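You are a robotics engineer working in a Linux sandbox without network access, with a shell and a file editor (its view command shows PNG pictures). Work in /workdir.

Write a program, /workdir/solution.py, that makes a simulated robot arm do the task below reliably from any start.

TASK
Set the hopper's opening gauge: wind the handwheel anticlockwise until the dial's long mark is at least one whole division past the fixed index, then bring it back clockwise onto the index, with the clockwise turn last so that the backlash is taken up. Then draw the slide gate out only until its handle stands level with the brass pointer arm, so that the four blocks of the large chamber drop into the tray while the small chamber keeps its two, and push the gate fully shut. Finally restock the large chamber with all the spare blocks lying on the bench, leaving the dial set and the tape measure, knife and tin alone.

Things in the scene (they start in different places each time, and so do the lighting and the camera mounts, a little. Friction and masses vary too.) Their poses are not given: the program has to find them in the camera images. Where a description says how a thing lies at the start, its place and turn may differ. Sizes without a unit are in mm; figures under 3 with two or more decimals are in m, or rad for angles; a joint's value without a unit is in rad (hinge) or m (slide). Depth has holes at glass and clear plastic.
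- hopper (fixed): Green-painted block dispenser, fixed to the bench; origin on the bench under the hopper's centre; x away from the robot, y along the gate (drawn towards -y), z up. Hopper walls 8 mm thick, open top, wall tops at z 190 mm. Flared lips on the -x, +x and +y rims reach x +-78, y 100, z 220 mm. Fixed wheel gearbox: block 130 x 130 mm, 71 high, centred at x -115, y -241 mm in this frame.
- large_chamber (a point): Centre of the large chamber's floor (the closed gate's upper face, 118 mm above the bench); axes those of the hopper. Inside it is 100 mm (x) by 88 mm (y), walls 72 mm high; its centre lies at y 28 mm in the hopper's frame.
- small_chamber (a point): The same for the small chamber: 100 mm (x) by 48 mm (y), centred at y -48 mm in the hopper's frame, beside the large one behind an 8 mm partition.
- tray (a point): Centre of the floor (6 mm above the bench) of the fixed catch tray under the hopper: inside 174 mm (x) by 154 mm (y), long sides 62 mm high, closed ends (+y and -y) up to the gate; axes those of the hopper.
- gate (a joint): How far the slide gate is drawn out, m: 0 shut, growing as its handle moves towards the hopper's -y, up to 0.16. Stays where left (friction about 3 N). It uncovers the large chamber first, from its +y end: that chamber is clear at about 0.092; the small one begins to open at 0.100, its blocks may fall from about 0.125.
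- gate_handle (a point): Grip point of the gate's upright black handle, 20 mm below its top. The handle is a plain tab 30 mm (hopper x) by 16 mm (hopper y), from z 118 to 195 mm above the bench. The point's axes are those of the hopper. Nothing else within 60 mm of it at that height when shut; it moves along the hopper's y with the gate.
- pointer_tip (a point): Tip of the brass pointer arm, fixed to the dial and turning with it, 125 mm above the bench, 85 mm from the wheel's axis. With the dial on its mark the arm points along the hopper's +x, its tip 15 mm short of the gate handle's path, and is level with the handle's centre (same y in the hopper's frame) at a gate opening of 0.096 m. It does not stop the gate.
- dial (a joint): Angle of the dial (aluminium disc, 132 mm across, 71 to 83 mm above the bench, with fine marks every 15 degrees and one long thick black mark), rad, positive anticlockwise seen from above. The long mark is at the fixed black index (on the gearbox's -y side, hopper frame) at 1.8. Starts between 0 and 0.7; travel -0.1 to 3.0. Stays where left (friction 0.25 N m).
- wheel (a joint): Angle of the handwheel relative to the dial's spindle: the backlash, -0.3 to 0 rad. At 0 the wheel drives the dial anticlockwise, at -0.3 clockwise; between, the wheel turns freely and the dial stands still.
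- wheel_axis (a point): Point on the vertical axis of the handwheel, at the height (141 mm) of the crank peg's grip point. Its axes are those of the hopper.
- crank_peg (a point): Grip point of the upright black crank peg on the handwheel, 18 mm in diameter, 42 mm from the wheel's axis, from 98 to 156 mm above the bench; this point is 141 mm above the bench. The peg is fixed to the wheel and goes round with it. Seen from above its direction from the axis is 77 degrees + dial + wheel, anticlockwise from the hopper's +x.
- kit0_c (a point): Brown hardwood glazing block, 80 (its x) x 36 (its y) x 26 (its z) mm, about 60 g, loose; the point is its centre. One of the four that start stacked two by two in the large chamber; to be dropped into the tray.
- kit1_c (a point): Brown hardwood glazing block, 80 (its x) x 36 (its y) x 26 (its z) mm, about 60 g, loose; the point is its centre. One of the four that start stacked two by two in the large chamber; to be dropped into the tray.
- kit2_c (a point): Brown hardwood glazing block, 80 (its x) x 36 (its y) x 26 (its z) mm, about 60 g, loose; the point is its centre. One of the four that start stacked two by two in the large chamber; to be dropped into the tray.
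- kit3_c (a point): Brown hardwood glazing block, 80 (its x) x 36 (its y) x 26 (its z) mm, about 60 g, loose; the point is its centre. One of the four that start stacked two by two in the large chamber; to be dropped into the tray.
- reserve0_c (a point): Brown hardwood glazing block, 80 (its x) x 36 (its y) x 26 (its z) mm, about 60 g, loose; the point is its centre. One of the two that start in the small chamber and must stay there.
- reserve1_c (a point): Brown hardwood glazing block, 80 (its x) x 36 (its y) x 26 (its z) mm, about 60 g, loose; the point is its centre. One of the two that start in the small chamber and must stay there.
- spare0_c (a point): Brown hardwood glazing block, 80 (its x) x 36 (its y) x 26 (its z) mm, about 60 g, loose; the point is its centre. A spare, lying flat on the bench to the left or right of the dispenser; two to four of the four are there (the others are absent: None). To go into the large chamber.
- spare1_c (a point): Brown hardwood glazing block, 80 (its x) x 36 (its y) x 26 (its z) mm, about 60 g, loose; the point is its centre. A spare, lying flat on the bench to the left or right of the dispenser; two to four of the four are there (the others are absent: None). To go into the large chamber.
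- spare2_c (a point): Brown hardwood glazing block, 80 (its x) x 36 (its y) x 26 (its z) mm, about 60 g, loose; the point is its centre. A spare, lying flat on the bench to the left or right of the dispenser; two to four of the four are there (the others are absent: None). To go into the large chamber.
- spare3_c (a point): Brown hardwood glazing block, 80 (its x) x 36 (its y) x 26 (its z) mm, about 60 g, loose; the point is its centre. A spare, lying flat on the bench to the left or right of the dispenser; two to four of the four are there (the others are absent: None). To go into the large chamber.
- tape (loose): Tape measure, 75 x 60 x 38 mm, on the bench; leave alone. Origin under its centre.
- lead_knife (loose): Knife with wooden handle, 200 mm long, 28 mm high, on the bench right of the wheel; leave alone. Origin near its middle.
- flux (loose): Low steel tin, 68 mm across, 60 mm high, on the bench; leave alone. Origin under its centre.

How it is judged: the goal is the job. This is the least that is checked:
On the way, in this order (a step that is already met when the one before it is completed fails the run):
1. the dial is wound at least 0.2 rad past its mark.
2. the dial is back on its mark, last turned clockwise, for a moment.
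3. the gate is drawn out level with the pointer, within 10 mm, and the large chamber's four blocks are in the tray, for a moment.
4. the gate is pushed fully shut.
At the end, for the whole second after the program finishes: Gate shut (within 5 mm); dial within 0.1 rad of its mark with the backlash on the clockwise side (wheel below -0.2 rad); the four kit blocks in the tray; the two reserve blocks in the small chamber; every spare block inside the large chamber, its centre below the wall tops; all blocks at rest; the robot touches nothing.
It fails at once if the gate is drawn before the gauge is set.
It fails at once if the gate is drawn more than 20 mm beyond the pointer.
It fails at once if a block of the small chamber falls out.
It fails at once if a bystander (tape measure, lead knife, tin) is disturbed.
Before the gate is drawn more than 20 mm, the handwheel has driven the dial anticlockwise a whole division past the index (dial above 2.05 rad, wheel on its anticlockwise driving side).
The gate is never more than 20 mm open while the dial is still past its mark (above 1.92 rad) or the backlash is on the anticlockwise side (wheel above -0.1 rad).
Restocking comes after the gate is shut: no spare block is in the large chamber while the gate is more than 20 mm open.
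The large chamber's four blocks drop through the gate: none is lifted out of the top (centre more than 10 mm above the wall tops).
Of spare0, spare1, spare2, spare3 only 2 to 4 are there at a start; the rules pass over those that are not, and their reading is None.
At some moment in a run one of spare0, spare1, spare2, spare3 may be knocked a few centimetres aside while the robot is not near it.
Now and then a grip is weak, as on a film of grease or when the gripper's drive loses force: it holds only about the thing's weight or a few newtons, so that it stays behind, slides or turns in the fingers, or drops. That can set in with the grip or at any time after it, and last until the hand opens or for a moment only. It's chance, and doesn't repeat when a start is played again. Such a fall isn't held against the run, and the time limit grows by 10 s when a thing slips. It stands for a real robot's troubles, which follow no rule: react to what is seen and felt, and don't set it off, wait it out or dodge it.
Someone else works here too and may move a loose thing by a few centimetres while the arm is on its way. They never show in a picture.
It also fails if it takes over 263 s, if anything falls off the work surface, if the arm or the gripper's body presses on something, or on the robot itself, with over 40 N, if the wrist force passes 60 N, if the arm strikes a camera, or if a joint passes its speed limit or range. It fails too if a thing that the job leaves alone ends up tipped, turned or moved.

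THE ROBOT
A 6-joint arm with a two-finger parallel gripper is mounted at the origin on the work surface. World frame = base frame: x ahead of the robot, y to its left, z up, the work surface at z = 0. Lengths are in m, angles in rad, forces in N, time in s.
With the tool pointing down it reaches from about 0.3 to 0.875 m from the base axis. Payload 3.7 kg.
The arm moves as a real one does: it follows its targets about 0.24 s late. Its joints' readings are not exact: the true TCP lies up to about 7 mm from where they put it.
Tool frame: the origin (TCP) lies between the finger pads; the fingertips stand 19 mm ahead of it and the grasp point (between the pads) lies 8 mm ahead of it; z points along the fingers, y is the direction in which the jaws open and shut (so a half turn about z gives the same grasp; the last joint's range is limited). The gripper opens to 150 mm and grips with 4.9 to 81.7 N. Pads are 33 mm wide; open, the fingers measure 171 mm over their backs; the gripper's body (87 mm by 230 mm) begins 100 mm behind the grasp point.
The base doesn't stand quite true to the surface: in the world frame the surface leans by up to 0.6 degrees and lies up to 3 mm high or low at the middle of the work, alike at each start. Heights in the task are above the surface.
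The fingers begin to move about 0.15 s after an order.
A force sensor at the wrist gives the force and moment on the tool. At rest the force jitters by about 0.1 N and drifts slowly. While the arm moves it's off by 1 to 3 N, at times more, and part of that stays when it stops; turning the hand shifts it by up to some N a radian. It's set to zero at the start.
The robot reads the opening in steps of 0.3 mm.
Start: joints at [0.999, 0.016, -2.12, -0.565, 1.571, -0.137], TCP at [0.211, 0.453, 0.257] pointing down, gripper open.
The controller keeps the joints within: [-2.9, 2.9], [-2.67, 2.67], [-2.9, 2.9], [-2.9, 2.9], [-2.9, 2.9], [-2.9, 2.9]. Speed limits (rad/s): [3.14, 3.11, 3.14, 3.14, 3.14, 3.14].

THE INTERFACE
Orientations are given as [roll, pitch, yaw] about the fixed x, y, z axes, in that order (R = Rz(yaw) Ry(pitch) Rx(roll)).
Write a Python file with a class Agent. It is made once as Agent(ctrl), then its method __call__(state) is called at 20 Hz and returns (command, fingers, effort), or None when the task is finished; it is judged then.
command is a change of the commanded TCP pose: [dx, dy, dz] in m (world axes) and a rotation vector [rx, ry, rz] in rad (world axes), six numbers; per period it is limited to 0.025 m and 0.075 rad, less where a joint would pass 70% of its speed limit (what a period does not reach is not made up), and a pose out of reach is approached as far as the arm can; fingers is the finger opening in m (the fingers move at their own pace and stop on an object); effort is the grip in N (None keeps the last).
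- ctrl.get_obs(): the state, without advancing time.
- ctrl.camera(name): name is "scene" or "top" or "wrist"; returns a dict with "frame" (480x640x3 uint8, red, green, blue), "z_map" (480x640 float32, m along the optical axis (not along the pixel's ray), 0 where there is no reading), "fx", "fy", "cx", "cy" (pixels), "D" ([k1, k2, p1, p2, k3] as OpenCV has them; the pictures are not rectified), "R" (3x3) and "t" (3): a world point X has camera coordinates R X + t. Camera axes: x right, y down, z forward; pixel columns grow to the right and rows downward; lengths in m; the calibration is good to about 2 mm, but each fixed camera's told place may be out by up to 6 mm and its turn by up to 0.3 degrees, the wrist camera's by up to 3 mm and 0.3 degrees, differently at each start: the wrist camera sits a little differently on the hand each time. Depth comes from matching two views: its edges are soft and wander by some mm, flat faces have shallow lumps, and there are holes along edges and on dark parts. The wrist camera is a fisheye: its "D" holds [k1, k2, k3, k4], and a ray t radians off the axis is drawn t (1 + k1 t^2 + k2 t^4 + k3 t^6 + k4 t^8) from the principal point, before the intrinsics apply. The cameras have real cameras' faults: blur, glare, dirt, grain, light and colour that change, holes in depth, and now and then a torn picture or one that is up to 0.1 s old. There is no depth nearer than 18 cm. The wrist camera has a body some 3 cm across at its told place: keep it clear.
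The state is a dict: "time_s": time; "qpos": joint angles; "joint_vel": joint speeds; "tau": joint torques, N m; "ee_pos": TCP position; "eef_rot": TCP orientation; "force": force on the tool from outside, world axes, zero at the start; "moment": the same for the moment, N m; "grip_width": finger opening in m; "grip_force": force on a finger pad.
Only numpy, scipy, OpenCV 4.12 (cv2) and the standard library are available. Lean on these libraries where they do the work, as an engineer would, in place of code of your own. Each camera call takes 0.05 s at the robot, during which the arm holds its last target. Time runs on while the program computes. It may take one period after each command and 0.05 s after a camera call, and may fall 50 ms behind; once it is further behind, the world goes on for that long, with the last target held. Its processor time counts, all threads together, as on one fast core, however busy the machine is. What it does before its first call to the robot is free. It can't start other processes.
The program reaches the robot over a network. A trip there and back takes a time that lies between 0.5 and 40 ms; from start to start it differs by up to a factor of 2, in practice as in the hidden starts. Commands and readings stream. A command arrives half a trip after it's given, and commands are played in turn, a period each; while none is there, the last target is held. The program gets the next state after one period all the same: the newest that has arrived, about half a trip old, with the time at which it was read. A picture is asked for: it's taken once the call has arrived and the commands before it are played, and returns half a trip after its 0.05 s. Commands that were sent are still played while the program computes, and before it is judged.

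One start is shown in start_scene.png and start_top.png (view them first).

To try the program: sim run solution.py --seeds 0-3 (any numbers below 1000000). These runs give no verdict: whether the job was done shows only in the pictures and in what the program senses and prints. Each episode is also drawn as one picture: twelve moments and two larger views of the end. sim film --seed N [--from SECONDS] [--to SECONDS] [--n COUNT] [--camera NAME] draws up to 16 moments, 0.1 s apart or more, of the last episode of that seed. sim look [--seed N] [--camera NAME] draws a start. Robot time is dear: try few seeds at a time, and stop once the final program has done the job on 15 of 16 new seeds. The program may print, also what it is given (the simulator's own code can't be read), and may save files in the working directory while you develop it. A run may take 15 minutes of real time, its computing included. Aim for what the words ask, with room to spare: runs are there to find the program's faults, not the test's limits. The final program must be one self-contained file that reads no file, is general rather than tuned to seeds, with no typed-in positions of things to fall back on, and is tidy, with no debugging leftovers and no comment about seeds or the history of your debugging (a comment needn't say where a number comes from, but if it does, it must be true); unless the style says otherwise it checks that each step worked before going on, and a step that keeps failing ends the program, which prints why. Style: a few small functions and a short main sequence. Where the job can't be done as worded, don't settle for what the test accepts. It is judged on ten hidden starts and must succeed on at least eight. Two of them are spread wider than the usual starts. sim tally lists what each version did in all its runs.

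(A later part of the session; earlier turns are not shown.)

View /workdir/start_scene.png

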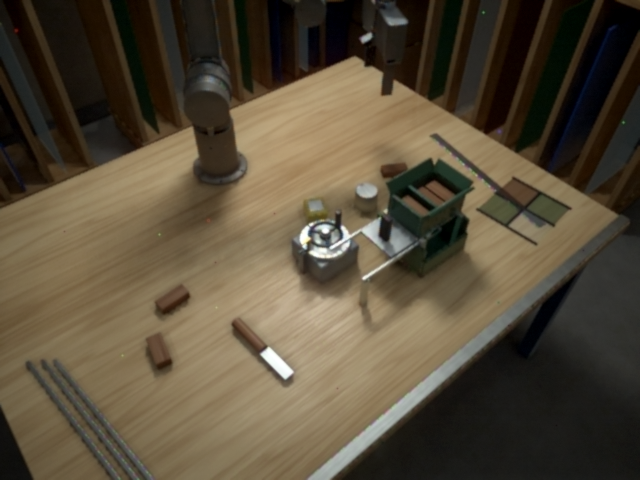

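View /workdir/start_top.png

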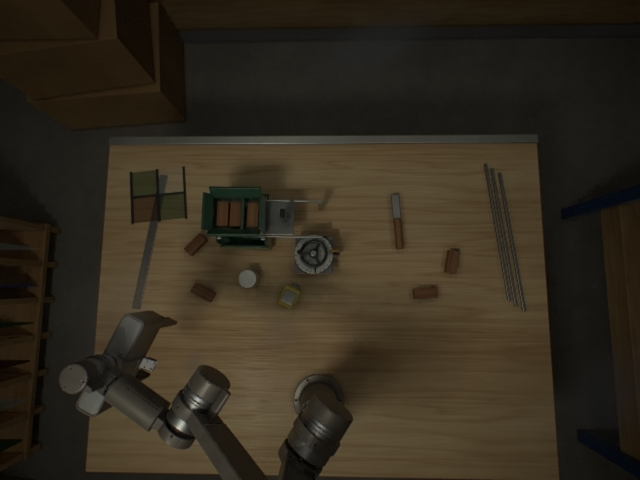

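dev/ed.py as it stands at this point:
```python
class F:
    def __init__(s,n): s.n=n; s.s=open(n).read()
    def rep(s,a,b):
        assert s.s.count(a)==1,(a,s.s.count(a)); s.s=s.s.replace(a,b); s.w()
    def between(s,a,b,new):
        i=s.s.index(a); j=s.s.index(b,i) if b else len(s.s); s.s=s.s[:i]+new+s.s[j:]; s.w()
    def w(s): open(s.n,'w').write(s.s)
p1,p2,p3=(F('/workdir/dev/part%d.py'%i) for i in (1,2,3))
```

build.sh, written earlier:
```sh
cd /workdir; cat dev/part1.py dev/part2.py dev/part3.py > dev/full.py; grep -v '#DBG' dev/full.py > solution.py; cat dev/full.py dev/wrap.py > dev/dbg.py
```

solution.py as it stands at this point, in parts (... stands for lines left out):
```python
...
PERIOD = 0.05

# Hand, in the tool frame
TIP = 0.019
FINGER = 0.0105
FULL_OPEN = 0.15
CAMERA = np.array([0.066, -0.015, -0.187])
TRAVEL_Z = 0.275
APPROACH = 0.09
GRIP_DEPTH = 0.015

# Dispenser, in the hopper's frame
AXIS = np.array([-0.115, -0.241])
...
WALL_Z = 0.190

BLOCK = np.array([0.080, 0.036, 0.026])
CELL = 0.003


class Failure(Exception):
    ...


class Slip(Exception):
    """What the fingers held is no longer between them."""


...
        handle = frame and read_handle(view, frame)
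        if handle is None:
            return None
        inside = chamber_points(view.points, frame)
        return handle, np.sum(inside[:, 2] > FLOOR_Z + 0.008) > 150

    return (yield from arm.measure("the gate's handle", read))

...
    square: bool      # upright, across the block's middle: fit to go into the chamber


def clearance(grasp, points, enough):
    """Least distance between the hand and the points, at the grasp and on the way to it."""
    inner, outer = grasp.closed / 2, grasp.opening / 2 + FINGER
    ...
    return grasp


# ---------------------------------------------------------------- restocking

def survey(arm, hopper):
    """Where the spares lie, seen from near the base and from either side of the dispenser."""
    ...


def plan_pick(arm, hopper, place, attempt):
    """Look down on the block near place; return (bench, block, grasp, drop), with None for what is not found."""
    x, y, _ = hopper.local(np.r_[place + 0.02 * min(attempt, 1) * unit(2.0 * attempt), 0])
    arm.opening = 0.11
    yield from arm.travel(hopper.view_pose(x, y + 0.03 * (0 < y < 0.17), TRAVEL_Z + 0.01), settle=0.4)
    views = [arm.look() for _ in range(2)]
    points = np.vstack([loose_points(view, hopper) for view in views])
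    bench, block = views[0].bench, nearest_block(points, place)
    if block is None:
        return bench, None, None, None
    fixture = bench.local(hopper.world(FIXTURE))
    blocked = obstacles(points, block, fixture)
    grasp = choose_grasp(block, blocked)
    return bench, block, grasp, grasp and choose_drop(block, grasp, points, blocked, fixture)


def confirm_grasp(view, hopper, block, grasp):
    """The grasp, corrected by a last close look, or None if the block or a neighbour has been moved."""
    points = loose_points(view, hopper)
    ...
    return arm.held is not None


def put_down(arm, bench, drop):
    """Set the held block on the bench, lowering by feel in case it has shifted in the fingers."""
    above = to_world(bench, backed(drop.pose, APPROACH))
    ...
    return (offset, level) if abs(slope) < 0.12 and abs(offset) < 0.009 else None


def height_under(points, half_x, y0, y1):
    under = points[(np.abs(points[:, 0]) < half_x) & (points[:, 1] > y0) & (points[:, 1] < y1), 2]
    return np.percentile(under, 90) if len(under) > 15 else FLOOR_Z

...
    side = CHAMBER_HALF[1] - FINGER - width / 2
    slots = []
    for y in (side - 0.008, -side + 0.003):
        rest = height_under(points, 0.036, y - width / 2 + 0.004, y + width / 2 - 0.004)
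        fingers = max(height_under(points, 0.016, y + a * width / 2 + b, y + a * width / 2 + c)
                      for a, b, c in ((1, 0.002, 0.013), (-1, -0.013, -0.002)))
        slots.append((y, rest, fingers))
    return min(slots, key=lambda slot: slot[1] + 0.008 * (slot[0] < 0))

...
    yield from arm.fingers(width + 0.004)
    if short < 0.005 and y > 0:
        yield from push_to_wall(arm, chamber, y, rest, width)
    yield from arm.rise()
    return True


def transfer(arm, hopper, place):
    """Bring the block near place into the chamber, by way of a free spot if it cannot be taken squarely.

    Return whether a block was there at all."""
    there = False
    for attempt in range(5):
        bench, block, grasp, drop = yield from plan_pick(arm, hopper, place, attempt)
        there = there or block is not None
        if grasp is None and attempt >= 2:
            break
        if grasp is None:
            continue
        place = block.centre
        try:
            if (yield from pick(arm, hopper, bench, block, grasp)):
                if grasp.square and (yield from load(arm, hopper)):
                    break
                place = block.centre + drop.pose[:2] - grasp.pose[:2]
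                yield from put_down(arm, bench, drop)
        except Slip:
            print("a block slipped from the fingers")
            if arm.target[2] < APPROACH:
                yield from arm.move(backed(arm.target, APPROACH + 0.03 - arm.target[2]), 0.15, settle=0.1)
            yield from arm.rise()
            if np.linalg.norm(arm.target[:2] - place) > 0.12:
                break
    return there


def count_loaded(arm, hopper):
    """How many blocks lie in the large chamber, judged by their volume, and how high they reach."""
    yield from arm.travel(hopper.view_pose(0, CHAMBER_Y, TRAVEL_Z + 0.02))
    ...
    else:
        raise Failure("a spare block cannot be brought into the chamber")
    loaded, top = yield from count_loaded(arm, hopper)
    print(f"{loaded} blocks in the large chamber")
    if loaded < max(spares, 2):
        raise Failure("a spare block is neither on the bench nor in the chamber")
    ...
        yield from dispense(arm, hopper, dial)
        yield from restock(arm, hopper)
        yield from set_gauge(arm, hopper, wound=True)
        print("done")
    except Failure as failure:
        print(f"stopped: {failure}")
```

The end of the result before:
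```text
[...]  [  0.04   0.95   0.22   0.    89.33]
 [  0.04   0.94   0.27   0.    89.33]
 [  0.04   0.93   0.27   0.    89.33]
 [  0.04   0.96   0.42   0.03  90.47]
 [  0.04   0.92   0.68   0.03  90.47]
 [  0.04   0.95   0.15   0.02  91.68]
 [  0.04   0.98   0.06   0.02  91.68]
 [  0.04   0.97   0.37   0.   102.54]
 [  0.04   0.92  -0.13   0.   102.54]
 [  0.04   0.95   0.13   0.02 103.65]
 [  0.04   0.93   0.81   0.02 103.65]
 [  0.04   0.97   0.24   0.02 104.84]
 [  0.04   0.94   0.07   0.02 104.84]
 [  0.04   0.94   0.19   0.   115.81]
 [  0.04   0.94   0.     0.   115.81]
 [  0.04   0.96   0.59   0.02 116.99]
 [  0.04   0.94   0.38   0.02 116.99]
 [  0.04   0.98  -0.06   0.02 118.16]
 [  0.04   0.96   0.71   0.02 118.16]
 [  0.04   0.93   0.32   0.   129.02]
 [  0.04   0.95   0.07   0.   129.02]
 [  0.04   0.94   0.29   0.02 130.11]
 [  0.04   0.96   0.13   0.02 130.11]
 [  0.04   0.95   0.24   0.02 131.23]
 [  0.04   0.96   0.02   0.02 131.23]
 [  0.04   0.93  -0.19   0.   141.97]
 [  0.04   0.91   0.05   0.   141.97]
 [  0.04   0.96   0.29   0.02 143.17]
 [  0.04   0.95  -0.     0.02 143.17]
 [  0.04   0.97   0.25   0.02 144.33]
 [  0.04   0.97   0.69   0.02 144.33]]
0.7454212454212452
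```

```bash
cd /workdir/dev; python3 - <<'E'
from ed import *
p2.between("def confirm_grasp","def put_down",'''def confirm_grasp(arm, hopper, block, grasp, if_hidden):
    """The grasp corrected by a last close look; None if the block or a neighbour has been moved."""
    views = [arm.look() for _ in range(2)]
    points = np.vstack([loose_points(view, hopper) for view in views])
    ahead = tool_rotation(grasp.pose).inv().apply(points - backed(grasp.pose, APPROACH)[:3])[:, 2]
    points = points[ahead > TIP + 0.01]
    seen = nearest_block(points, block.centre)
    print("   again", seen and (np.round(seen.centre - block.centre, 4), round(float(seen.yaw - block.yaw), 3)))  #DBG
    if seen is None:
        return if_hidden
    if np.linalg.norm(seen.centre - block.centre) > 0.006 or abs(np.sin(seen.yaw - block.yaw)) > 0.12:
        return None
    grasp = grasp._replace(pose=grasp.pose + np.r_[seen.centre - block.centre, 0, 0, 0, 0])
    blocked = obstacles(points, seen, views[0].bench.local(hopper.world(FIXTURE)))
    print("   clear", round(clearance(grasp, blocked, -1), 4))  #DBG
    return grasp if clearance(grasp, blocked, -0.001) > -0.001 else None


def pick(arm, hopper, plan, attempt):
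    """Take the block and lift it a little; return whether it is held."""
    bench, block, grasp, _ = plan
    above = to_world(bench, backed(grasp.pose, APPROACH))
    arm.opening = grasp.opening
    yield from arm.travel(above, settle=0.45)
    grasp = confirm_grasp(arm, hopper, block, grasp, if_hidden=grasp if attempt else None)
    if grasp is None:
        print("the block is not as it was seen; looking again")
        return False
    if ((yield from arm.move(to_world(bench, backed(grasp.pose, 0.028)), 0.15, limit=10.0, settle=0.15))
            and (yield from arm.move(to_world(bench, grasp.pose), 0.04, limit=7.0, settle=0.3))):
        width = yield from arm.fingers(0.0, 30.0)
        print("   grip", round(width, 4), round(arm.state["grip_force"], 1), np.round(arm.state["force"], 1))  #DBG
        if np.abs(block.size[:2] - width).min() < 0.007:
            arm.held = (0.015, FULL_OPEN)
        else:
            yield from arm.fingers(grasp.opening)
    yield from arm.move(to_world(bench, backed(grasp.pose, APPROACH)), 0.15, settle=0.1)
    if arm.held is None:
        print("the grasp missed")
    return arm.held is not None


''')
p2.rep('''def clearance(''','''class Plan(NamedTuple):
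    bench: Frame
    block: Block = None
    grasp: Grasp = None
    drop: Grasp = None  # where to set the block down if it has to be taken afresh


def clearance(''')
p2.rep("Look down on the block near place; return (bench, block, grasp, drop), with None for what is not found.","Look down on the block near place, from a little aside on later attempts, and plan as far as that goes.")
p2.rep("return bench, None, None, None","return Plan(bench)")
p2.rep("return bench, block, grasp, grasp and choose_drop(block, grasp, points, blocked, fixture)","return Plan(bench, block, grasp, grasp and choose_drop(block, grasp, points, blocked, fixture))")
p2.between("    there = False\n","def count_loaded",'''    there = False
    for attempt in range(5):
        plan = yield from plan_pick(arm, hopper, place, attempt)
        there = there or plan.block is not None
        if plan.grasp is None:
            if attempt >= 2:
                break
            continue
        place = plan.block.centre
        try:
            if not (yield from pick(arm, hopper, plan, attempt)):
                continue
            if plan.grasp.square and (yield from load(arm, hopper)):
                break
            print("setting the block down to take it afresh")
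            yield from put_down(arm, plan.bench, plan.drop)
            place = place + plan.drop.pose[:2] - plan.grasp.pose[:2]
        except Slip:
            print("the block slipped from the fingers")
            yield from arm.move(backed(arm.target, max(0, APPROACH + 0.03 - arm.target[2])), 0.15, settle=0.1)
            if np.linalg.norm(arm.target[:2] - place) > 0.12:
                break
    return there


''')
p2.rep('''    yield from arm.rise()
    return True''','''    yield from arm.rise()
    print(f"block loaded, on a level {(rest - FLOOR_Z) / MM:.0f} mm above the chamber's floor")
    return True''')
p2.rep('''print(f"{loaded} blocks in the large chamber")''','''print(f"about {loaded} blocks in the large chamber, reaching {top / MM:.0f} mm above the bench")''')
p1.rep('''        inside = chamber_points(view.points, frame)
''','''        inside = chamber_points(view.points, frame)
        print(f"gate {(HANDLE_SHUT_Y - handle) / MM:.0f} mm open")
''')
p1.rep("        return handle, np.sum(inside[:, 2] > FLOOR_Z + 0.008) > 150","        return handle, np.sum(inside[:, 2] > FLOOR_Z + 0.008) > 150")
p3.rep('''        print("done")''','''        print("done")''')
p1.rep('''TIP = 0.019
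FINGER = 0.0105
FULL_OPEN = 0.15
CAMERA = np.array([0.066, -0.015, -0.187])
TRAVEL_Z = 0.275
APPROACH = 0.09
GRIP_DEPTH = 0.015
''','''TIP = 0.019          # fingertips ahead of the TCP
FINGER = 0.0105      # thickness of a finger
FULL_OPEN = 0.15
CAMERA = np.array([0.066, -0.015, -0.187])

TRAVEL_Z = 0.275     # TCP height at which a held block clears the hopper
APPROACH = 0.09      # straight run-in to a grasp
GRIP_DEPTH = 0.015   # fingertips below a block's top
''')
p1.rep("CELL = 0.003\n","CELL = 0.003         # height-map resolution\n")
p1.rep('''"""What the fingers held is no longer between them."""''','''"""The fingers have lost what they held, or it will not follow them."""''')
p2.rep("    x, y, _ = hopper.local(np.r_[place + 0.02 * min(attempt, 1) * unit(2.0 * attempt), 0])\n    arm.opening = 0.11\n    yield from arm.travel(hopper.view_pose(x, y + 0.03 * (0 < y < 0.17), TRAVEL_Z + 0.01), settle=0.4)",
"    x, y, _ = hopper.local(np.r_[place + 0.02 * min(attempt, 1) * unit(2.0 * attempt), 0])\n    if 0 < y < 0.17:\n        y += 0.03  # to see under the lip\n    arm.opening = 0.11\n    yield from arm.travel(hopper.view_pose(x, y, TRAVEL_Z + 0.01), settle=0.4)")
p2.rep("def put_down(","def put_down(")
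p2.rep('''def height_under(points, half_x, y0, y1):
    under = points[(np.abs(points[:, 0]) < half_x) & (points[:, 1] > y0) & (points[:, 1] < y1), 2]''','''def height_under(points, y, half_x, half_y):
    under = points[(np.abs(points[:, 0]) < half_x) & (np.abs(points[:, 1] - y) < half_y), 2]''')
p2.between("        rest = height_under(","        slots.append",'''        rest = height_under(points, y, 0.036, width / 2 - 0.004)
        fingers = max(height_under(points, y + sign * (width / 2 + 0.0075), 0.016, 0.0055) for sign in (-1, 1))
''')
p2.rep("# ---------------------------------------------------------------- restocking\n","# ---------------------------------------------------------------- restocking\n")
E
cd ..; sh dev/build.sh; cat solution.py; awk 'length>125' solution.py | wc -l
```

```text
"""Set the hopper's gauge, dispense the large chamber and restock it with the spare blocks.

Lengths are in m unless a name or comment says mm. A pose is [x, y, z, roll, pitch, yaw] of the TCP,
with roll and pitch counted from pointing straight down. Every step that takes time is a generator
that yields one command per control period.
"""
import itertools
from typing import NamedTuple

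import cv2
import numpy as np
from scipy import ndimage
from scipy.optimize import least_squares
from scipy.spatial import cKDTree
from scipy.spatial.transform import Rotation

cv2.setNumThreads(1)

MM = 0.001
PERIOD = 0.05

# Hand, in the tool frame
TIP = 0.019          # fingertips ahead of the TCP
FINGER = 0.0105      # thickness of a finger
FULL_OPEN = 0.15
CAMERA = np.array([0.066, -0.015, -0.187])

TRAVEL_Z = 0.275     # TCP height at which a held block clears the hopper
APPROACH = 0.09      # straight run-in to a grasp
GRIP_DEPTH = 0.015   # fingertips below a block's top

# Dispenser, in the hopper's frame
AXIS = np.array([-0.115, -0.241])
PEG_RADIUS = 0.042
PEG_PHASE = np.radians(77)
MARK = 1.8
DIVISION = np.radians(15)
BACKLASH = 0.3
HANDLE_SHUT_Y = -0.145
POINTER_LENGTH = 0.085
CHAMBER_Y = 0.028
CHAMBER_HALF = np.array([0.050, 0.044])
FLOOR_Z = 0.118
WALL_Z = 0.190

BLOCK = np.array([0.080, 0.036, 0.026])
CELL = 0.003         # height-map resolution


class Failure(Exception):
    """A step that kept failing; it ends the program."""


class Slip(Exception):
    """The fingers have lost what they held, or it will not follow them."""


# ---------------------------------------------------------------- geometry

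def wrap(angle):
    return (angle + np.pi) % (2 * np.pi) - np.pi


def unit(angle):
    return np.array([np.cos(angle), np.sin(angle)])


def tool_rotation(pose):
    return Rotation.from_euler("xyz", np.asarray(pose)[..., 3:] + [np.pi, 0, 0])


def backed(pose, distance):
    """The pose drawn back along the fingers."""
    return pose - np.r_[tool_rotation(pose).apply([0, 0, distance]), 0, 0, 0]


class Frame(NamedTuple):
    """A frame that stands on the bench, given in the world."""
    R: np.ndarray
    t: np.ndarray

    @property
    def yaw(self):
        return np.arctan2(self.R[1, 0], self.R[0, 0])

    def local(self, points):
        return (points - self.t) @ self.R

    def world(self, points):
        return np.asarray(points) @ self.R.T + self.t

    def moved(self, x, y, yaw):
        return Frame(self.R @ Rotation.from_euler("z", yaw).as_matrix(), self.world([x, y, 0]))

    def pose(self, x, y, z, yaw=0.0):
        return np.r_[self.world([x, y, z]), 0, 0, self.yaw + yaw]

    def view_pose(self, x, y, z, yaw=0.0):
        """The pose at height z that puts the wrist camera above (x, y), as far as the arm reaches."""
        pose = self.pose(x, y, z, yaw)
        pose[:2] -= tool_rotation(pose).apply(CAMERA)[:2]
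        pose[:2] *= np.clip(np.hypot(*pose[:2]), 0.32, 0.82) / np.hypot(*pose[:2])
        return pose


def face(corner, u, v):
    """Rows of [point, normal] on a parallelogram given in mm; the normal is along u x v."""
    a, b = np.meshgrid(*(np.linspace(0, 1, int(np.linalg.norm(w) / 3) + 2) for w in (u, v)))
    points = (corner + np.outer(a, u) + np.outer(b, v)) * MM
    normal = np.cross(u, v) / np.linalg.norm(np.cross(u, v))
    return np.c_[points, np.tile(normal, (len(points), 1))]


def box(x0, x1, y0, y1, z0, z1):
    """The top and sides of a box given in mm."""
    x, y, z = np.diag([x1 - x0, y1 - y0, z1 - z0])
    return np.vstack([face((x0, y0, z1), x, y), face((x0, y0, z0), x, z), face((x0, y1, z0), z, x),
                      face((x0, y0, z0), z, y), face((x1, y0, z0), y, z)])


DISPENSER = np.vstack([
    box(-58, -50, -80, 80, 118, 190), box(50, 58, -80, 80, 118, 190),        # walls
    box(-58, 58, 72, 80, 118, 190), box(-58, 58, -80, -72, 118, 190),
    box(-58, 58, -24, -16, 118, 190),                                        # partition
    face((-50, -80, 190), (0, 160, 0), (-23, 0, 30)),                        # lips
    face((50, -80, 190), (23, 0, 30), (0, 160, 0)),
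    face((-58, 72, 190), (116, 0, 0), (0, 23, 30)),
    box(-95, -87, -85, 85, 0, 62), box(87, 95, -85, 85, 0, 62),              # tray
    box(-95, 95, -85, -77, 0, 110), box(-95, 95, 77, 85, 0, 110),
    box(-180, -50, -306, -176, 0, 71),                                       # gearbox
])

# The same with the parts that move or are too thin to fit to, as points that the hand must keep clear of
FIXTURE = np.vstack([
    DISPENSER, box(-58, 58, 95, 100, 212, 220), box(-78, -73, -80, 80, 212, 220), box(73, 78, -80, 80, 212, 220),
    box(-66, 66, -175, -80, 110, 120), box(-15, 15, -153, -137, 118, 195),   # gate, handle
    box(-66, -58, -270, -175, 110, 120), box(58, 66, -270, -175, 110, 120),  # rails
    box(50, 66, -270, -250, 0, 120),                                         # rail post
    box(-166, -64, -292, -190, 71, 113), box(-166, -144, -240, -218, 98, 156),   # wheel, peg
    box(-123, -107, -328, -306, 55, 92), box(-60, -30, -247, -235, 120, 130),     # index, pointer
])[:, :3]


# ---------------------------------------------------------------- perception

class View:
    """One picture, with its depth readings as world points and the bench plane fitted to them."""
    rays = {}

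    def __init__(self, shot, mount_error=0.0):
        self.image, self.R, self.D = shot["frame"], np.array(shot["R"]), np.array(shot["D"], float)
        self.K = np.array([[shot["fx"], 0, shot["cx"]], [0, shot["fy"], shot["cy"]], [0, 0, 1]])
        self.eye = -self.R.T @ shot["t"] - mount_error
        depth = shot["z_map"]
        seen = np.flatnonzero(depth > 0)
        points = (self.pixel_rays()[seen] * depth.ravel()[seen, None]) @ self.R + self.eye
        steps = cv2.dilate(depth, None) - cv2.erode(np.where(depth > 0, depth, 9), None)
        reach = np.hypot(points[:, 0], points[:, 1])
        keep = (points[:, 0] > 0.1) & (reach > 0.2) & (reach < 0.95) & (points[:, 2] > -0.03)
        self.points = points[keep]
        self.smeared = steps.ravel()[seen[keep]] > 0.025  # readings on the soft edge of something tall
        self.bench = fit_bench(self.points)

    def pixel_rays(self):
        key = self.K.tobytes()
        if key not in View.rays:
            pixels = np.mgrid[:480, :640][::-1].reshape(2, -1).T[:, None].astype(float)
            lens = cv2.fisheye if len(self.D) == 4 else cv2
            flat = lens.undistortPoints(np.ascontiguousarray(pixels), self.K, self.D)[:, 0]
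            View.rays[key] = np.c_[flat, np.ones(len(flat))]
        return View.rays[key]

    def colours(self, points):
        """The wrist picture's colours at a 2-D array of world points."""
        seen = ((points - self.eye) @ self.R.T).reshape(-1, 1, 3)
        pixels = cv2.fisheye.projectPoints(seen, np.zeros(3), np.zeros(3), self.K, self.D)[0]
        pixels = pixels.reshape(*points.shape[:2], 2).astype(np.float32)
        return cv2.remap(self.image, pixels, None, cv2.INTER_LINEAR).astype(float)


def fit_bench(points):
    points = points[::11]
    design = np.c_[points[:, :2], np.ones(len(points))]
    plane = np.zeros(3)
    for band in (0.02, 0.008, 0.004):
        near = np.abs(design @ plane - points[:, 2]) < band
        plane = np.linalg.lstsq(design[near], points[near, 2], rcond=None)[0]
    return Frame(Rotation.from_rotvec([plane[1], -plane[0], 0]).as_matrix(), np.array([0, 0, plane[2]]))


def thin(points, count):
    return points[::len(points) // count + 1]


def mount_error(points):
    """The wrist camera's offset, from where it sees the open fingers (points in the tool frame)."""
    errors = []
    for side in (-1, 1):
        x, y, z = points.T
        finger = (np.abs(x) < 0.03) & (np.abs(side * y - FULL_OPEN / 2) < 0.02) & (np.abs(z) < 0.012)
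        pad = finger & (np.abs(x) < 0.009)
        if pad.sum() < 30:
            return np.zeros(3)
        pad_y = np.median(y[pad])
        front = finger & (x > 0.008) & (np.abs(side * (y - pad_y) - 0.005) < 0.0025)
        errors.append([np.median(x[front]) - 0.0155 if front.sum() > 10 else 0.0, pad_y, 0.0])
    return np.clip(np.mean(errors, axis=0), -0.004, 0.004)


def find_hopper(view):
    """The hopper's rough frame, from a fixed camera."""
    points = view.bench.local(view.points)
    points = points[(points[:, 2] > 0.04) & (points[:, 2] < 0.225) & (points[:, 0] > 0.3)]
    tall = points[points[:, 2] > 0.16]
    if len(tall) < 200:
        return None
    x, y = np.median(tall[:, :2], axis=0)
    tree, sample = cKDTree(DISPENSER[:, :3]), view.bench.world(thin(points, 600))
    guesses = [view.bench.moved(x, y - 0.005, yaw) for yaw in np.arange(-0.8, 0.81, 0.08)]
    best = min(guesses, key=lambda f: np.minimum(tree.query(f.local(sample), distance_upper_bound=0.03)[0], 0.03).sum())
    return fit_hopper(view, best)


def fit_hopper(view, guess):
    """Refine the hopper's frame by point-to-plane ICP on the faces turned towards the camera."""
    frame = view.bench.moved(*view.bench.local(guess.t)[:2], guess.yaw)
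    facing = np.sum((frame.local(view.eye) - DISPENSER[:, :3]) * DISPENSER[:, 3:], axis=1) > 0
    model = DISPENSER[facing]
    tree = cKDTree(model[:, :3])
    points = frame.local(view.points)
    near = np.all((points > [-0.2, -0.33, 0.03]) & (points < [0.12, 0.12, 0.225]), axis=1)
    sample = thin(view.points[near], 4000)
    for reach in (0.02, 0.015, 0.01, 0.007, 0.005, 0.004, 0.004):
        points = frame.local(sample)
        distance, index = tree.query(points, distance_upper_bound=reach)
        matched = np.isfinite(distance)
        if matched.sum() < 100:
            return None
        p, q, n = points[matched], model[index[matched], :3], model[index[matched], 3:]
        design = np.c_[n[:, :2], p[:, 0] * n[:, 1] - p[:, 1] * n[:, 0]]
        frame = frame.moved(*np.linalg.lstsq(design, np.sum((p - q) * n, axis=1), rcond=None)[0])
    return frame


def centre_on_wheel(view, hopper):
    """Shift the hopper's frame so that the wheel's axis lies at the centre of the rim seen from above."""
    frame = view.bench.moved(*view.bench.local(hopper.t)[:2], hopper.yaw)
    for _ in range(2):
        points = frame.local(view.points) - [*AXIS, 0]
        rim = points[(np.abs(np.hypot(*points.T[:2]) - PEG_RADIUS) < 0.009) & (np.abs(points[:, 2] - 0.1) < 0.005)]
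        if len(rim) < 300:
            return None
        circle = least_squares(lambda c: np.hypot(*(rim[:, :2] - c[:2]).T) - c[2], [0, 0, PEG_RADIUS],
                               loss="soft_l1", f_scale=0.002).x
        frame = frame.moved(*circle[:2], 0)
    return frame


def read_peg(view, hopper):
    """dial + wheel, from the direction of the crank peg; the camera must be above the wheel's axis."""
    points = hopper.local(view.points) - [*AXIS, 0]
    peg = points[(np.abs(np.hypot(*points.T[:2]) - PEG_RADIUS) < 0.014) & (np.abs(points[:, 2] - 0.148) < 0.013)]
    if len(peg) < 20:
        return None
    angles = wrap(np.arctan2(peg[:, 1], peg[:, 0]) - PEG_PHASE - 1.3) + 1.3
    return np.percentile(angles, [10, 90]).mean()


def read_dial(view, hopper, low, high):
    """The dial's angle, between low and high, from its long black mark."""
    step = 0.005
    angles = np.arange(low - 0.2, high + 0.2, step)
    ring = AXIS + np.arange(0.053, 0.0635, MM)[:, None, None] * unit(angles - MARK - np.pi / 2).T
    grey = view.colours(hopper.world(np.dstack([ring, np.full(ring.shape[:2], 0.083)]))).mean(axis=2)
    shade = ndimage.gaussian_filter1d(np.log(grey + 5), 0.018 / step, axis=1)
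    beside = int(0.085 / step)
    darkness = np.median(np.minimum(np.roll(shade, beside, 1), np.roll(shade, -beside, 1)) - shade, axis=0)
    darkness[(angles < low) | (angles > high)] = 0
    peak = np.argmax(darkness)
    rival = darkness[np.abs(angles - angles[peak]) > 0.1].max()
    return angles[peak] if darkness[peak] > max(0.08, 1.5 * rival) else None


def read_handle(view, hopper):
    """The y of the gate handle's centre, from its face towards the hopper or else from its top."""
    x, y, z = hopper.local(view.points).T
    path = (np.abs(x) < 0.012) & (y < -0.11) & (y > -0.33)
    side, top = path & (z > 0.135) & (z < 0.187), path & (np.abs(z - 0.195) < 0.004)
    if side.sum() > 60:
        return np.percentile(y[side], 65) - 0.008
    return np.median(y[top]) if top.sum() > 20 else None


def chamber_points(points, hopper):
    """What is seen inside the large chamber, clear of its walls; x and y count from its centre."""
    points = hopper.local(points) - [0, CHAMBER_Y, 0]
    return points[np.all(np.abs(points[:, :2]) < CHAMBER_HALF - 0.007, axis=1) & (points[:, 2] < 0.235)]


# ---------------------------------------------------------------- motion

class Arm:
    """Keeps the commanded pose and the grip, and takes the pictures."""

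    def __init__(self, ctrl):
        self.ctrl = ctrl
        self.state = ctrl.get_obs()
        self.target = self.pose
        self.opening, self.effort = FULL_OPEN, 20.0
        self.held = None  # while something is in the fingers: the least and greatest opening that keep it
        self.mount_error = np.zeros(3)

    @property
    def pose(self):
        return np.r_[self.state["ee_pos"], wrap(self.state["eef_rot"] - np.array([np.pi, 0, 0]))]

    @property
    def width(self):
        return self.state["grip_width"]

    def command(self, pose):
        turn = (tool_rotation(pose) * tool_rotation(self.target).inv()).as_rotvec()
        change = np.r_[pose[:3] - self.target[:3], turn]
        self.target = np.array(pose)
        return change, self.opening, self.effort

    def wait(self, seconds):
        for _ in range(round(seconds / PERIOD)):
            yield self.command(self.target)

    def follow(self, path, seconds, limit=25.0, settle=0.5):
        """Ease along path(0..1). Stop and return False if the force changes by more than limit."""
        steps = int(max(seconds, 0.3) / PERIOD) + 1
        speed = np.sin(np.pi / 2 * np.minimum(1, np.minimum(np.arange(steps) + 0.5, np.arange(steps)[::-1] + 0.5) / 8))
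        shares = np.r_[np.cumsum(speed) / speed.sum(), np.ones(round(settle / PERIOD))]
        rest = np.array(self.state["force"])
        for share in shares:
            if np.linalg.norm(self.state["force"] - rest) > limit:
                yield from self.halt()
                return False
            if self.held and not self.held[0] < self.width < self.held[1]:
                self.held = None
                yield from self.halt()
                raise Slip
            yield self.command(path(share))
        return True

    def halt(self):
        """Take back the part of the command that the arm has not yet followed."""
        start, here = self.target, self.pose
        here[5] = start[5] + wrap(here[5] - start[5])
        steps = int(max(np.linalg.norm(here[:3] - start[:3]) / 0.015, np.linalg.norm(here[3:] - start[3:]) / 0.06)) + 1
        for pose in np.linspace(start, here, steps + 1)[1:]:
            yield self.command(pose)
< truncated lines 355-693 >
...ol_rotation(grasp.pose).inv()
    offsets = local.apply(points - grasp.pose[:3])
    way = [(0, 0, -back) for back in np.linspace(0, APPROACH, 3)]
    way += [way[-1] + local.apply([0, 0, up]) for up in (0.05, 0.1, 0.15)]
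    least = np.inf
    for place in way:
        p = (offsets - place)[:, None]
        least = min(least, np.maximum(low - p, p - high).max(axis=2).min())
        if least < enough:
            break
    return least


def within_reach(pose):
    """Whether the arm can take the pose, and back out of it, with its wrist clear of the bench."""
    back = -tool_rotation(pose).apply([0, 0, 1])[:2]
    bearing = np.arctan2(pose[1], pose[0])
    radii = np.linalg.norm(pose[:2] + np.outer([0.27, 0.27 + APPROACH], back), axis=1)
    return radii.min() > 0.3 and radii.max() < 0.85 and back @ unit(bearing) > -0.5 and abs(pose[5] - bearing + 0.15) < 2.5


def grasp_options(block):
    """Grasps from the plainest to the most contorted."""
    options = []
    for across, flip, pitch, twist, slide, play in itertools.product(
            (1, 0), (0, 1), (0, 15, -15, 25, -25, 35, -35, 45, -45), (0, 15, -15, 30, -30), (0, 18, -18), (12, 5)):
        if across == 0 and (twist or slide) or block.on_end and slide:
            continue
        square = across == 1 and pitch == twist == slide == 0 and not block.on_end
        cost = 100 * (not square) + abs(pitch) + 2 * abs(twist) + abs(slide) + 20 * (across == 0) + 12 * (play == 5)
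        yaw = wrap(block.yaw + np.pi / 2 * (across == 0) + np.pi * flip + np.radians(twist))
        options.append((cost + abs(yaw), across, yaw, np.radians(pitch), np.radians(abs(twist)), slide * MM, play * MM, square))
    for _, across, yaw, pitch, twist, slide, play, square in sorted(options):
        tip_z = block.size[2] - GRIP_DEPTH + 0.007 * abs(np.sin(pitch))
        pose = np.r_[block.centre + slide * unit(block.yaw) - 0.006 * np.sin(pitch) * unit(yaw), tip_z, 0, pitch, yaw]
        span = block.size[across] / np.cos(twist) + 0.045 * np.tan(twist)
        grasp = Grasp(backed(pose, TIP), span + 2 * play, block.size[across], square)
        if within_reach(grasp.pose):
            yield grasp


def choose_grasp(block, points):
    """The plainest grasp with room to spare, or failing that the roomiest one that is free at all."""
    best, room = None, 0.0
    for grasp in grasp_options(block):
        gap = clearance(grasp, points, room)
        if gap > room:
            best, room = grasp, gap
        if room > 0.004:
            break
    return best


def choose_drop(block, grasp, points, blocked, fixture):
    """Where to set the block down again: the nearest place with bare bench all round, away from the dispenser."""
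    spots = block.centre + np.mgrid[-0.21:0.22:0.015, -0.21:0.22:0.015].reshape(2, -1).T
    spots = spots[np.abs(np.linalg.norm(spots, axis=1) - 0.56) < 0.14]
    distance = lambda others, places: cKDTree(others[:, :2]).query(places, distance_upper_bound=0.2)[0]
    ring = spots[:, None] + 0.05 * unit(np.arange(8) * np.pi / 4).T
    seen = np.mean(distance(thin(points[np.abs(points[:, 2]) < 0.005], 20000), ring) < 0.015, axis=1) > 0.8
    spots = spots[seen & (distance(blocked, spots) > 0.075) & (distance(fixture[fixture[:, 2] > 0.1][::5], spots) > 0.15)]
    tilts = (0.55, -0.55) if block.on_end else (0,)  # so that a block standing on end topples when let go
    for spot, tilt in itertools.product(sorted(spots, key=lambda s: np.linalg.norm(s - block.centre)), tilts):
        drop = grasp._replace(pose=grasp.pose + np.r_[spot - block.centre, 0, 0, tilt, 0])
        if abs(drop.pose[4]) < 0.8 and within_reach(drop.pose) and clearance(drop, blocked, 0.01) > 0.01:
            return drop
    return grasp


# ---------------------------------------------------------------- restocking

def survey(arm, hopper):
    """Where the spares lie, seen from near the base and from either side of the dispenser."""
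    poses = [np.r_[0.36 * unit(bearing), 0.31, 0, 0, bearing] for bearing in (0.9, 0.0, -0.85)]
    poses = [hopper.view_pose(-0.03, 0.22, 0.31), *poses, hopper.view_pose(-0.05, -0.43, 0.31)]
    places = []
    arm.opening = FULL_OPEN
    for pose in poses if hopper.local(arm.target[:3])[1] > -0.1 else poses[::-1]:
        yield from arm.travel(pose, settle=0.4)
        found = find_blocks(np.vstack([loose_points(arm.look(), hopper) for _ in range(2)]))
        for block in found:
            if all(np.linalg.norm(block.centre - place) > 0.028 for place in places):
                places.append(block.centre)
    return places


def to_world(bench, pose):
    return np.r_[bench.world(pose[:3]), pose[3:]]


def plan_pick(arm, hopper, place, attempt):
    """Look down on the block near place, from a little aside on later attempts, and plan as far as that goes."""
    x, y, _ = hopper.local(np.r_[place + 0.02 * min(attempt, 1) * unit(2.0 * attempt), 0])
    if 0 < y < 0.17:
        y += 0.03  # to see under the lip
    arm.opening = 0.11
    yield from arm.travel(hopper.view_pose(x, y, TRAVEL_Z + 0.01), settle=0.4)
    views = [arm.look() for _ in range(2)]
    points = np.vstack([loose_points(view, hopper) for view in views])
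    bench, block = views[0].bench, nearest_block(points, place)
    if block is None:
        return Plan(bench)
    fixture = bench.local(hopper.world(FIXTURE))
    blocked = obstacles(points, block, fixture)
    grasp = choose_grasp(block, blocked)
    return Plan(bench, block, grasp, grasp and choose_drop(block, grasp, points, blocked, fixture))


def confirm_grasp(arm, hopper, block, grasp, if_hidden):
    """The grasp corrected by a last close look; None if the block or a neighbour has been moved."""
    views = [arm.look() for _ in range(2)]
    points = np.vstack([loose_points(view, hopper) for view in views])
    ahead = tool_rotation(grasp.pose).inv().apply(points - backed(grasp.pose, APPROACH)[:3])[:, 2]
    points = points[ahead > TIP + 0.01]
    seen = nearest_block(points, block.centre)
    if seen is None:
        return if_hidden
    if np.linalg.norm(seen.centre - block.centre) > 0.006 or abs(np.sin(seen.yaw - block.yaw)) > 0.12:
        return None
    grasp = grasp._replace(pose=grasp.pose + np.r_[seen.centre - block.centre, 0, 0, 0, 0])
    blocked = obstacles(points, seen, views[0].bench.local(hopper.world(FIXTURE)))
    return grasp if clearance(grasp, blocked, -0.001) > -0.001 else None


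def pick(arm, hopper, plan, attempt):
    """Take the block and lift it a little; return whether it is held."""
    bench, block, grasp, _ = plan
    above = to_world(bench, backed(grasp.pose, APPROACH))
    arm.opening = grasp.opening
    yield from arm.travel(above, settle=0.45)
    grasp = confirm_grasp(arm, hopper, block, grasp, if_hidden=grasp if attempt else None)
    if grasp is None:
        print("the block is not as it was seen; looking again")
        return False
    if ((yield from arm.move(to_world(bench, backed(grasp.pose, 0.028)), 0.15, limit=10.0, settle=0.15))
            and (yield from arm.move(to_world(bench, grasp.pose), 0.04, limit=7.0, settle=0.3))):
        width = yield from arm.fingers(0.0, 30.0)
        if np.abs(block.size[:2] - width).min() < 0.007:
            arm.held = (0.015, FULL_OPEN)
        else:
            yield from arm.fingers(grasp.opening)
    yield from arm.move(to_world(bench, backed(grasp.pose, APPROACH)), 0.15, settle=0.1)
    if arm.held is None:
        print("the grasp missed")
    return arm.held is not None


def put_down(arm, bench, drop):
    """Set the held block on the bench, lowering by feel in case it has shifted in the fingers."""
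    above = to_world(bench, backed(drop.pose, APPROACH))
    yield from arm.travel(above, settle=0.2)
    if (yield from arm.move(to_world(bench, backed(drop.pose, 0.04)), 0.12, limit=8.0, settle=0.15)):
        yield from arm.move(to_world(bench, backed(drop.pose, 0.001)), 0.035, limit=8.0, settle=0.3)
    yield from arm.fingers(arm.width + 0.024)
    yield from arm.move(above, 0.2, settle=0.1)


def read_held(points, arm):
    """The held block's offset along tool x and the tool z of its top, or None if it does not lie square."""
    x, y, z = tool_rotation(arm.pose).inv().apply(points - arm.pose[:3]).T
    top = (np.abs(y) < arm.width / 2 - 0.004) & (x > -0.012) & (x < 0.07) & (np.abs(z - 0.005) < 0.02)
    if top.sum() < 200:
        return None
    flat = top & (np.abs(z - np.median(z[top])) < 0.008)
    slope, level = np.polyfit(x[flat], z[flat], 1)
    offset = np.percentile(x[flat], 98) + 0.001 - BLOCK[0] / 2
    return (offset, level) if abs(slope) < 0.12 and abs(offset) < 0.009 else None


def height_under(points, y, half_x, half_y):
    under = points[(np.abs(points[:, 0]) < half_x) & (np.abs(points[:, 1] - y) < half_y), 2]
    return np.percentile(under, 90) if len(under) > 15 else FLOOR_Z


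def choose_slot(points, width):
    """Where the next block goes: its y in the chamber, the height it will rest on, and that under the fingers."""
    side = CHAMBER_HALF[1] - FINGER - width / 2
    slots = []
    for y in (side - 0.008, -side + 0.003):
        rest = height_under(points, y, 0.036, width / 2 - 0.004)
        fingers = max(height_under(points, y + sign * (width / 2 + 0.0075), 0.016, 0.0055) for sign in (-1, 1))
        slots.append((y, rest, fingers))
    return min(slots, key=lambda slot: slot[1] + 0.008 * (slot[0] < 0))


def push_to_wall(arm, chamber, y, rest, width):
    """Slide the block just released against the +y wall, so that the next one fits beside it."""
    above, beside = rest + BLOCK[2] * BLOCK[1] / width + TIP + 0.006, rest + TIP + 0.012
    start, end = y - width / 2 - FINGER - 0.005, CHAMBER_HALF[1] - width - FINGER
    yield from arm.move(chamber.pose(0, y, above), 0.12, settle=0.25)
    yield from arm.fingers(0.0, 10.0)
    if ((yield from arm.move(chamber.pose(0, start, above), 0.12, limit=8.0, settle=0.25))
            and (yield from arm.move(chamber.pose(0, start, beside), 0.04, limit=7.0, settle=0.2))):
        yield from arm.move(chamber.pose(0, end + 0.001, beside), 0.03, limit=6.0, settle=0.4)
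        yield from arm.move(chamber.pose(0, end - 0.006, beside + 0.005), settle=0.0)


def load(arm, hopper):
    """Lower the held block into the large chamber; return False, still holding it, if it will not go in squarely."""
    yield from arm.travel(hopper.view_pose(0, CHAMBER_Y - 0.01, TRAVEL_Z + 0.005))
    frame = yield from arm.measure("the hopper", lambda view: fit_hopper(view, hopper))
    points = np.vstack([arm.look().points for _ in range(2)])
    held = read_held(points, arm)
    if not held:
        return False
    chamber, width, (offset, level) = frame.moved(0, CHAMBER_Y, 0), arm.width, held
    y, rest, under_fingers = choose_slot(chamber_points(points, frame), width)
    seated = rest + level + BLOCK[2] * BLOCK[1] / width + 0.001
    z = max(seated, under_fingers + TIP + 0.003)
    yield from arm.move(chamber.pose(-offset, y, 0.26), 0.2, settle=0.2)
    free = yield from arm.move(chamber.pose(-offset, y, z + 0.02), 0.08, limit=9.0, settle=0.15)
    if free:
        yield from arm.move(chamber.pose(-offset, y, z), 0.025, limit=7.0, settle=0.4)
    short = chamber.local(arm.pose[:3])[2] - seated
    if short > 0.025 and rest + short > WALL_Z - 0.003:  # caught on the rim
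        return False
    yield from arm.fingers(width + 0.004)
    if short < 0.005 and y > 0:
        yield from push_to_wall(arm, chamber, y, rest, width)
    yield from arm.rise()
    print(f"block loaded, on a level {(rest - FLOOR_Z) / MM:.0f} mm above the chamber's floor")
    return True


def transfer(arm, hopper, place):
    """Bring the block near place into the chamber, by way of a free spot if it cannot be taken squarely.

    Return whether a block was there at all."""
    there = False
    for attempt in range(5):
        plan = yield from plan_pick(arm, hopper, place, attempt)
        there = there or plan.block is not None
        if plan.grasp is None:
            if attempt >= 2:
                break
            continue
        place = plan.block.centre
        try:
            if not (yield from pick(arm, hopper, plan, attempt)):
                continue
            if plan.grasp.square and (yield from load(arm, hopper)):
                break
            print("setting the block down to take it afresh")
            yield from put_down(arm, plan.bench, plan.drop)
            place = place + plan.drop.pose[:2] - plan.grasp.pose[:2]
        except Slip:
            print("the block slipped from the fingers")
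            yield from arm.move(backed(arm.target, max(0, APPROACH + 0.03 - arm.target[2])), 0.15, settle=0.1)
            if np.linalg.norm(arm.target[:2] - place) > 0.12:
                break
    return there


def count_loaded(arm, hopper):
    """How many blocks lie in the large chamber, judged by their volume, and how high they reach."""
    yield from arm.travel(hopper.view_pose(0, CHAMBER_Y, TRAVEL_Z + 0.02))
    frame = yield from arm.measure("the hopper", lambda view: fit_hopper(view, hopper))
    points = chamber_points(arm.look().points, frame)
    points = points[np.abs(points[:, 0]) < 0.03]
    strips = np.digitize(points[:, 1], np.linspace(-0.037, 0.037, 13))
    heights = ndimage.median(points[:, 2], strips, np.unique(strips))
    return round((np.mean(heights) - FLOOR_Z) * 0.076 / (BLOCK[1] * BLOCK[2])), np.max(heights)


def restock(arm, hopper):
    """Load the spares until a survey finds the bench empty, then count them in the chamber."""
    spares = 0
    for _ in range(6):
        places = yield from survey(arm, hopper)
        print(f"{len(places)} spare blocks seen on the bench")
        if not places:
            break
        met = 0
        for place in places[::-1]:
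            met += yield from transfer(arm, hopper, place)
        spares = max(spares, met)
    else:
        raise Failure("a spare block cannot be brought into the chamber")
    loaded, top = yield from count_loaded(arm, hopper)
    print(f"about {loaded} blocks in the large chamber, reaching {top / MM:.0f} mm above the bench")
    if loaded < max(spares, 2):
        raise Failure("a spare block is neither on the bench nor in the chamber")
    if top > WALL_Z + BLOCK[2] / 2:
        raise Failure("a block stands out of the chamber")


# ---------------------------------------------------------------- main sequence

def job(arm):
    try:
        arm.calibrate()
        hopper = yield from locate_hopper(arm)
        dial = yield from set_gauge(arm, hopper)
        yield from dispense(arm, hopper, dial)
        yield from restock(arm, hopper)
        yield from set_gauge(arm, hopper, wound=True)
        print("done")
    except Failure as failure:
        print(f"stopped: {failure}")


class Agent:
    def __init__(self, ctrl):
        self.arm = Arm(ctrl)
        self.steps = job(self.arm)

    def __call__(self, state):
        self.arm.state = state
        return next(self.steps, None)
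1
```

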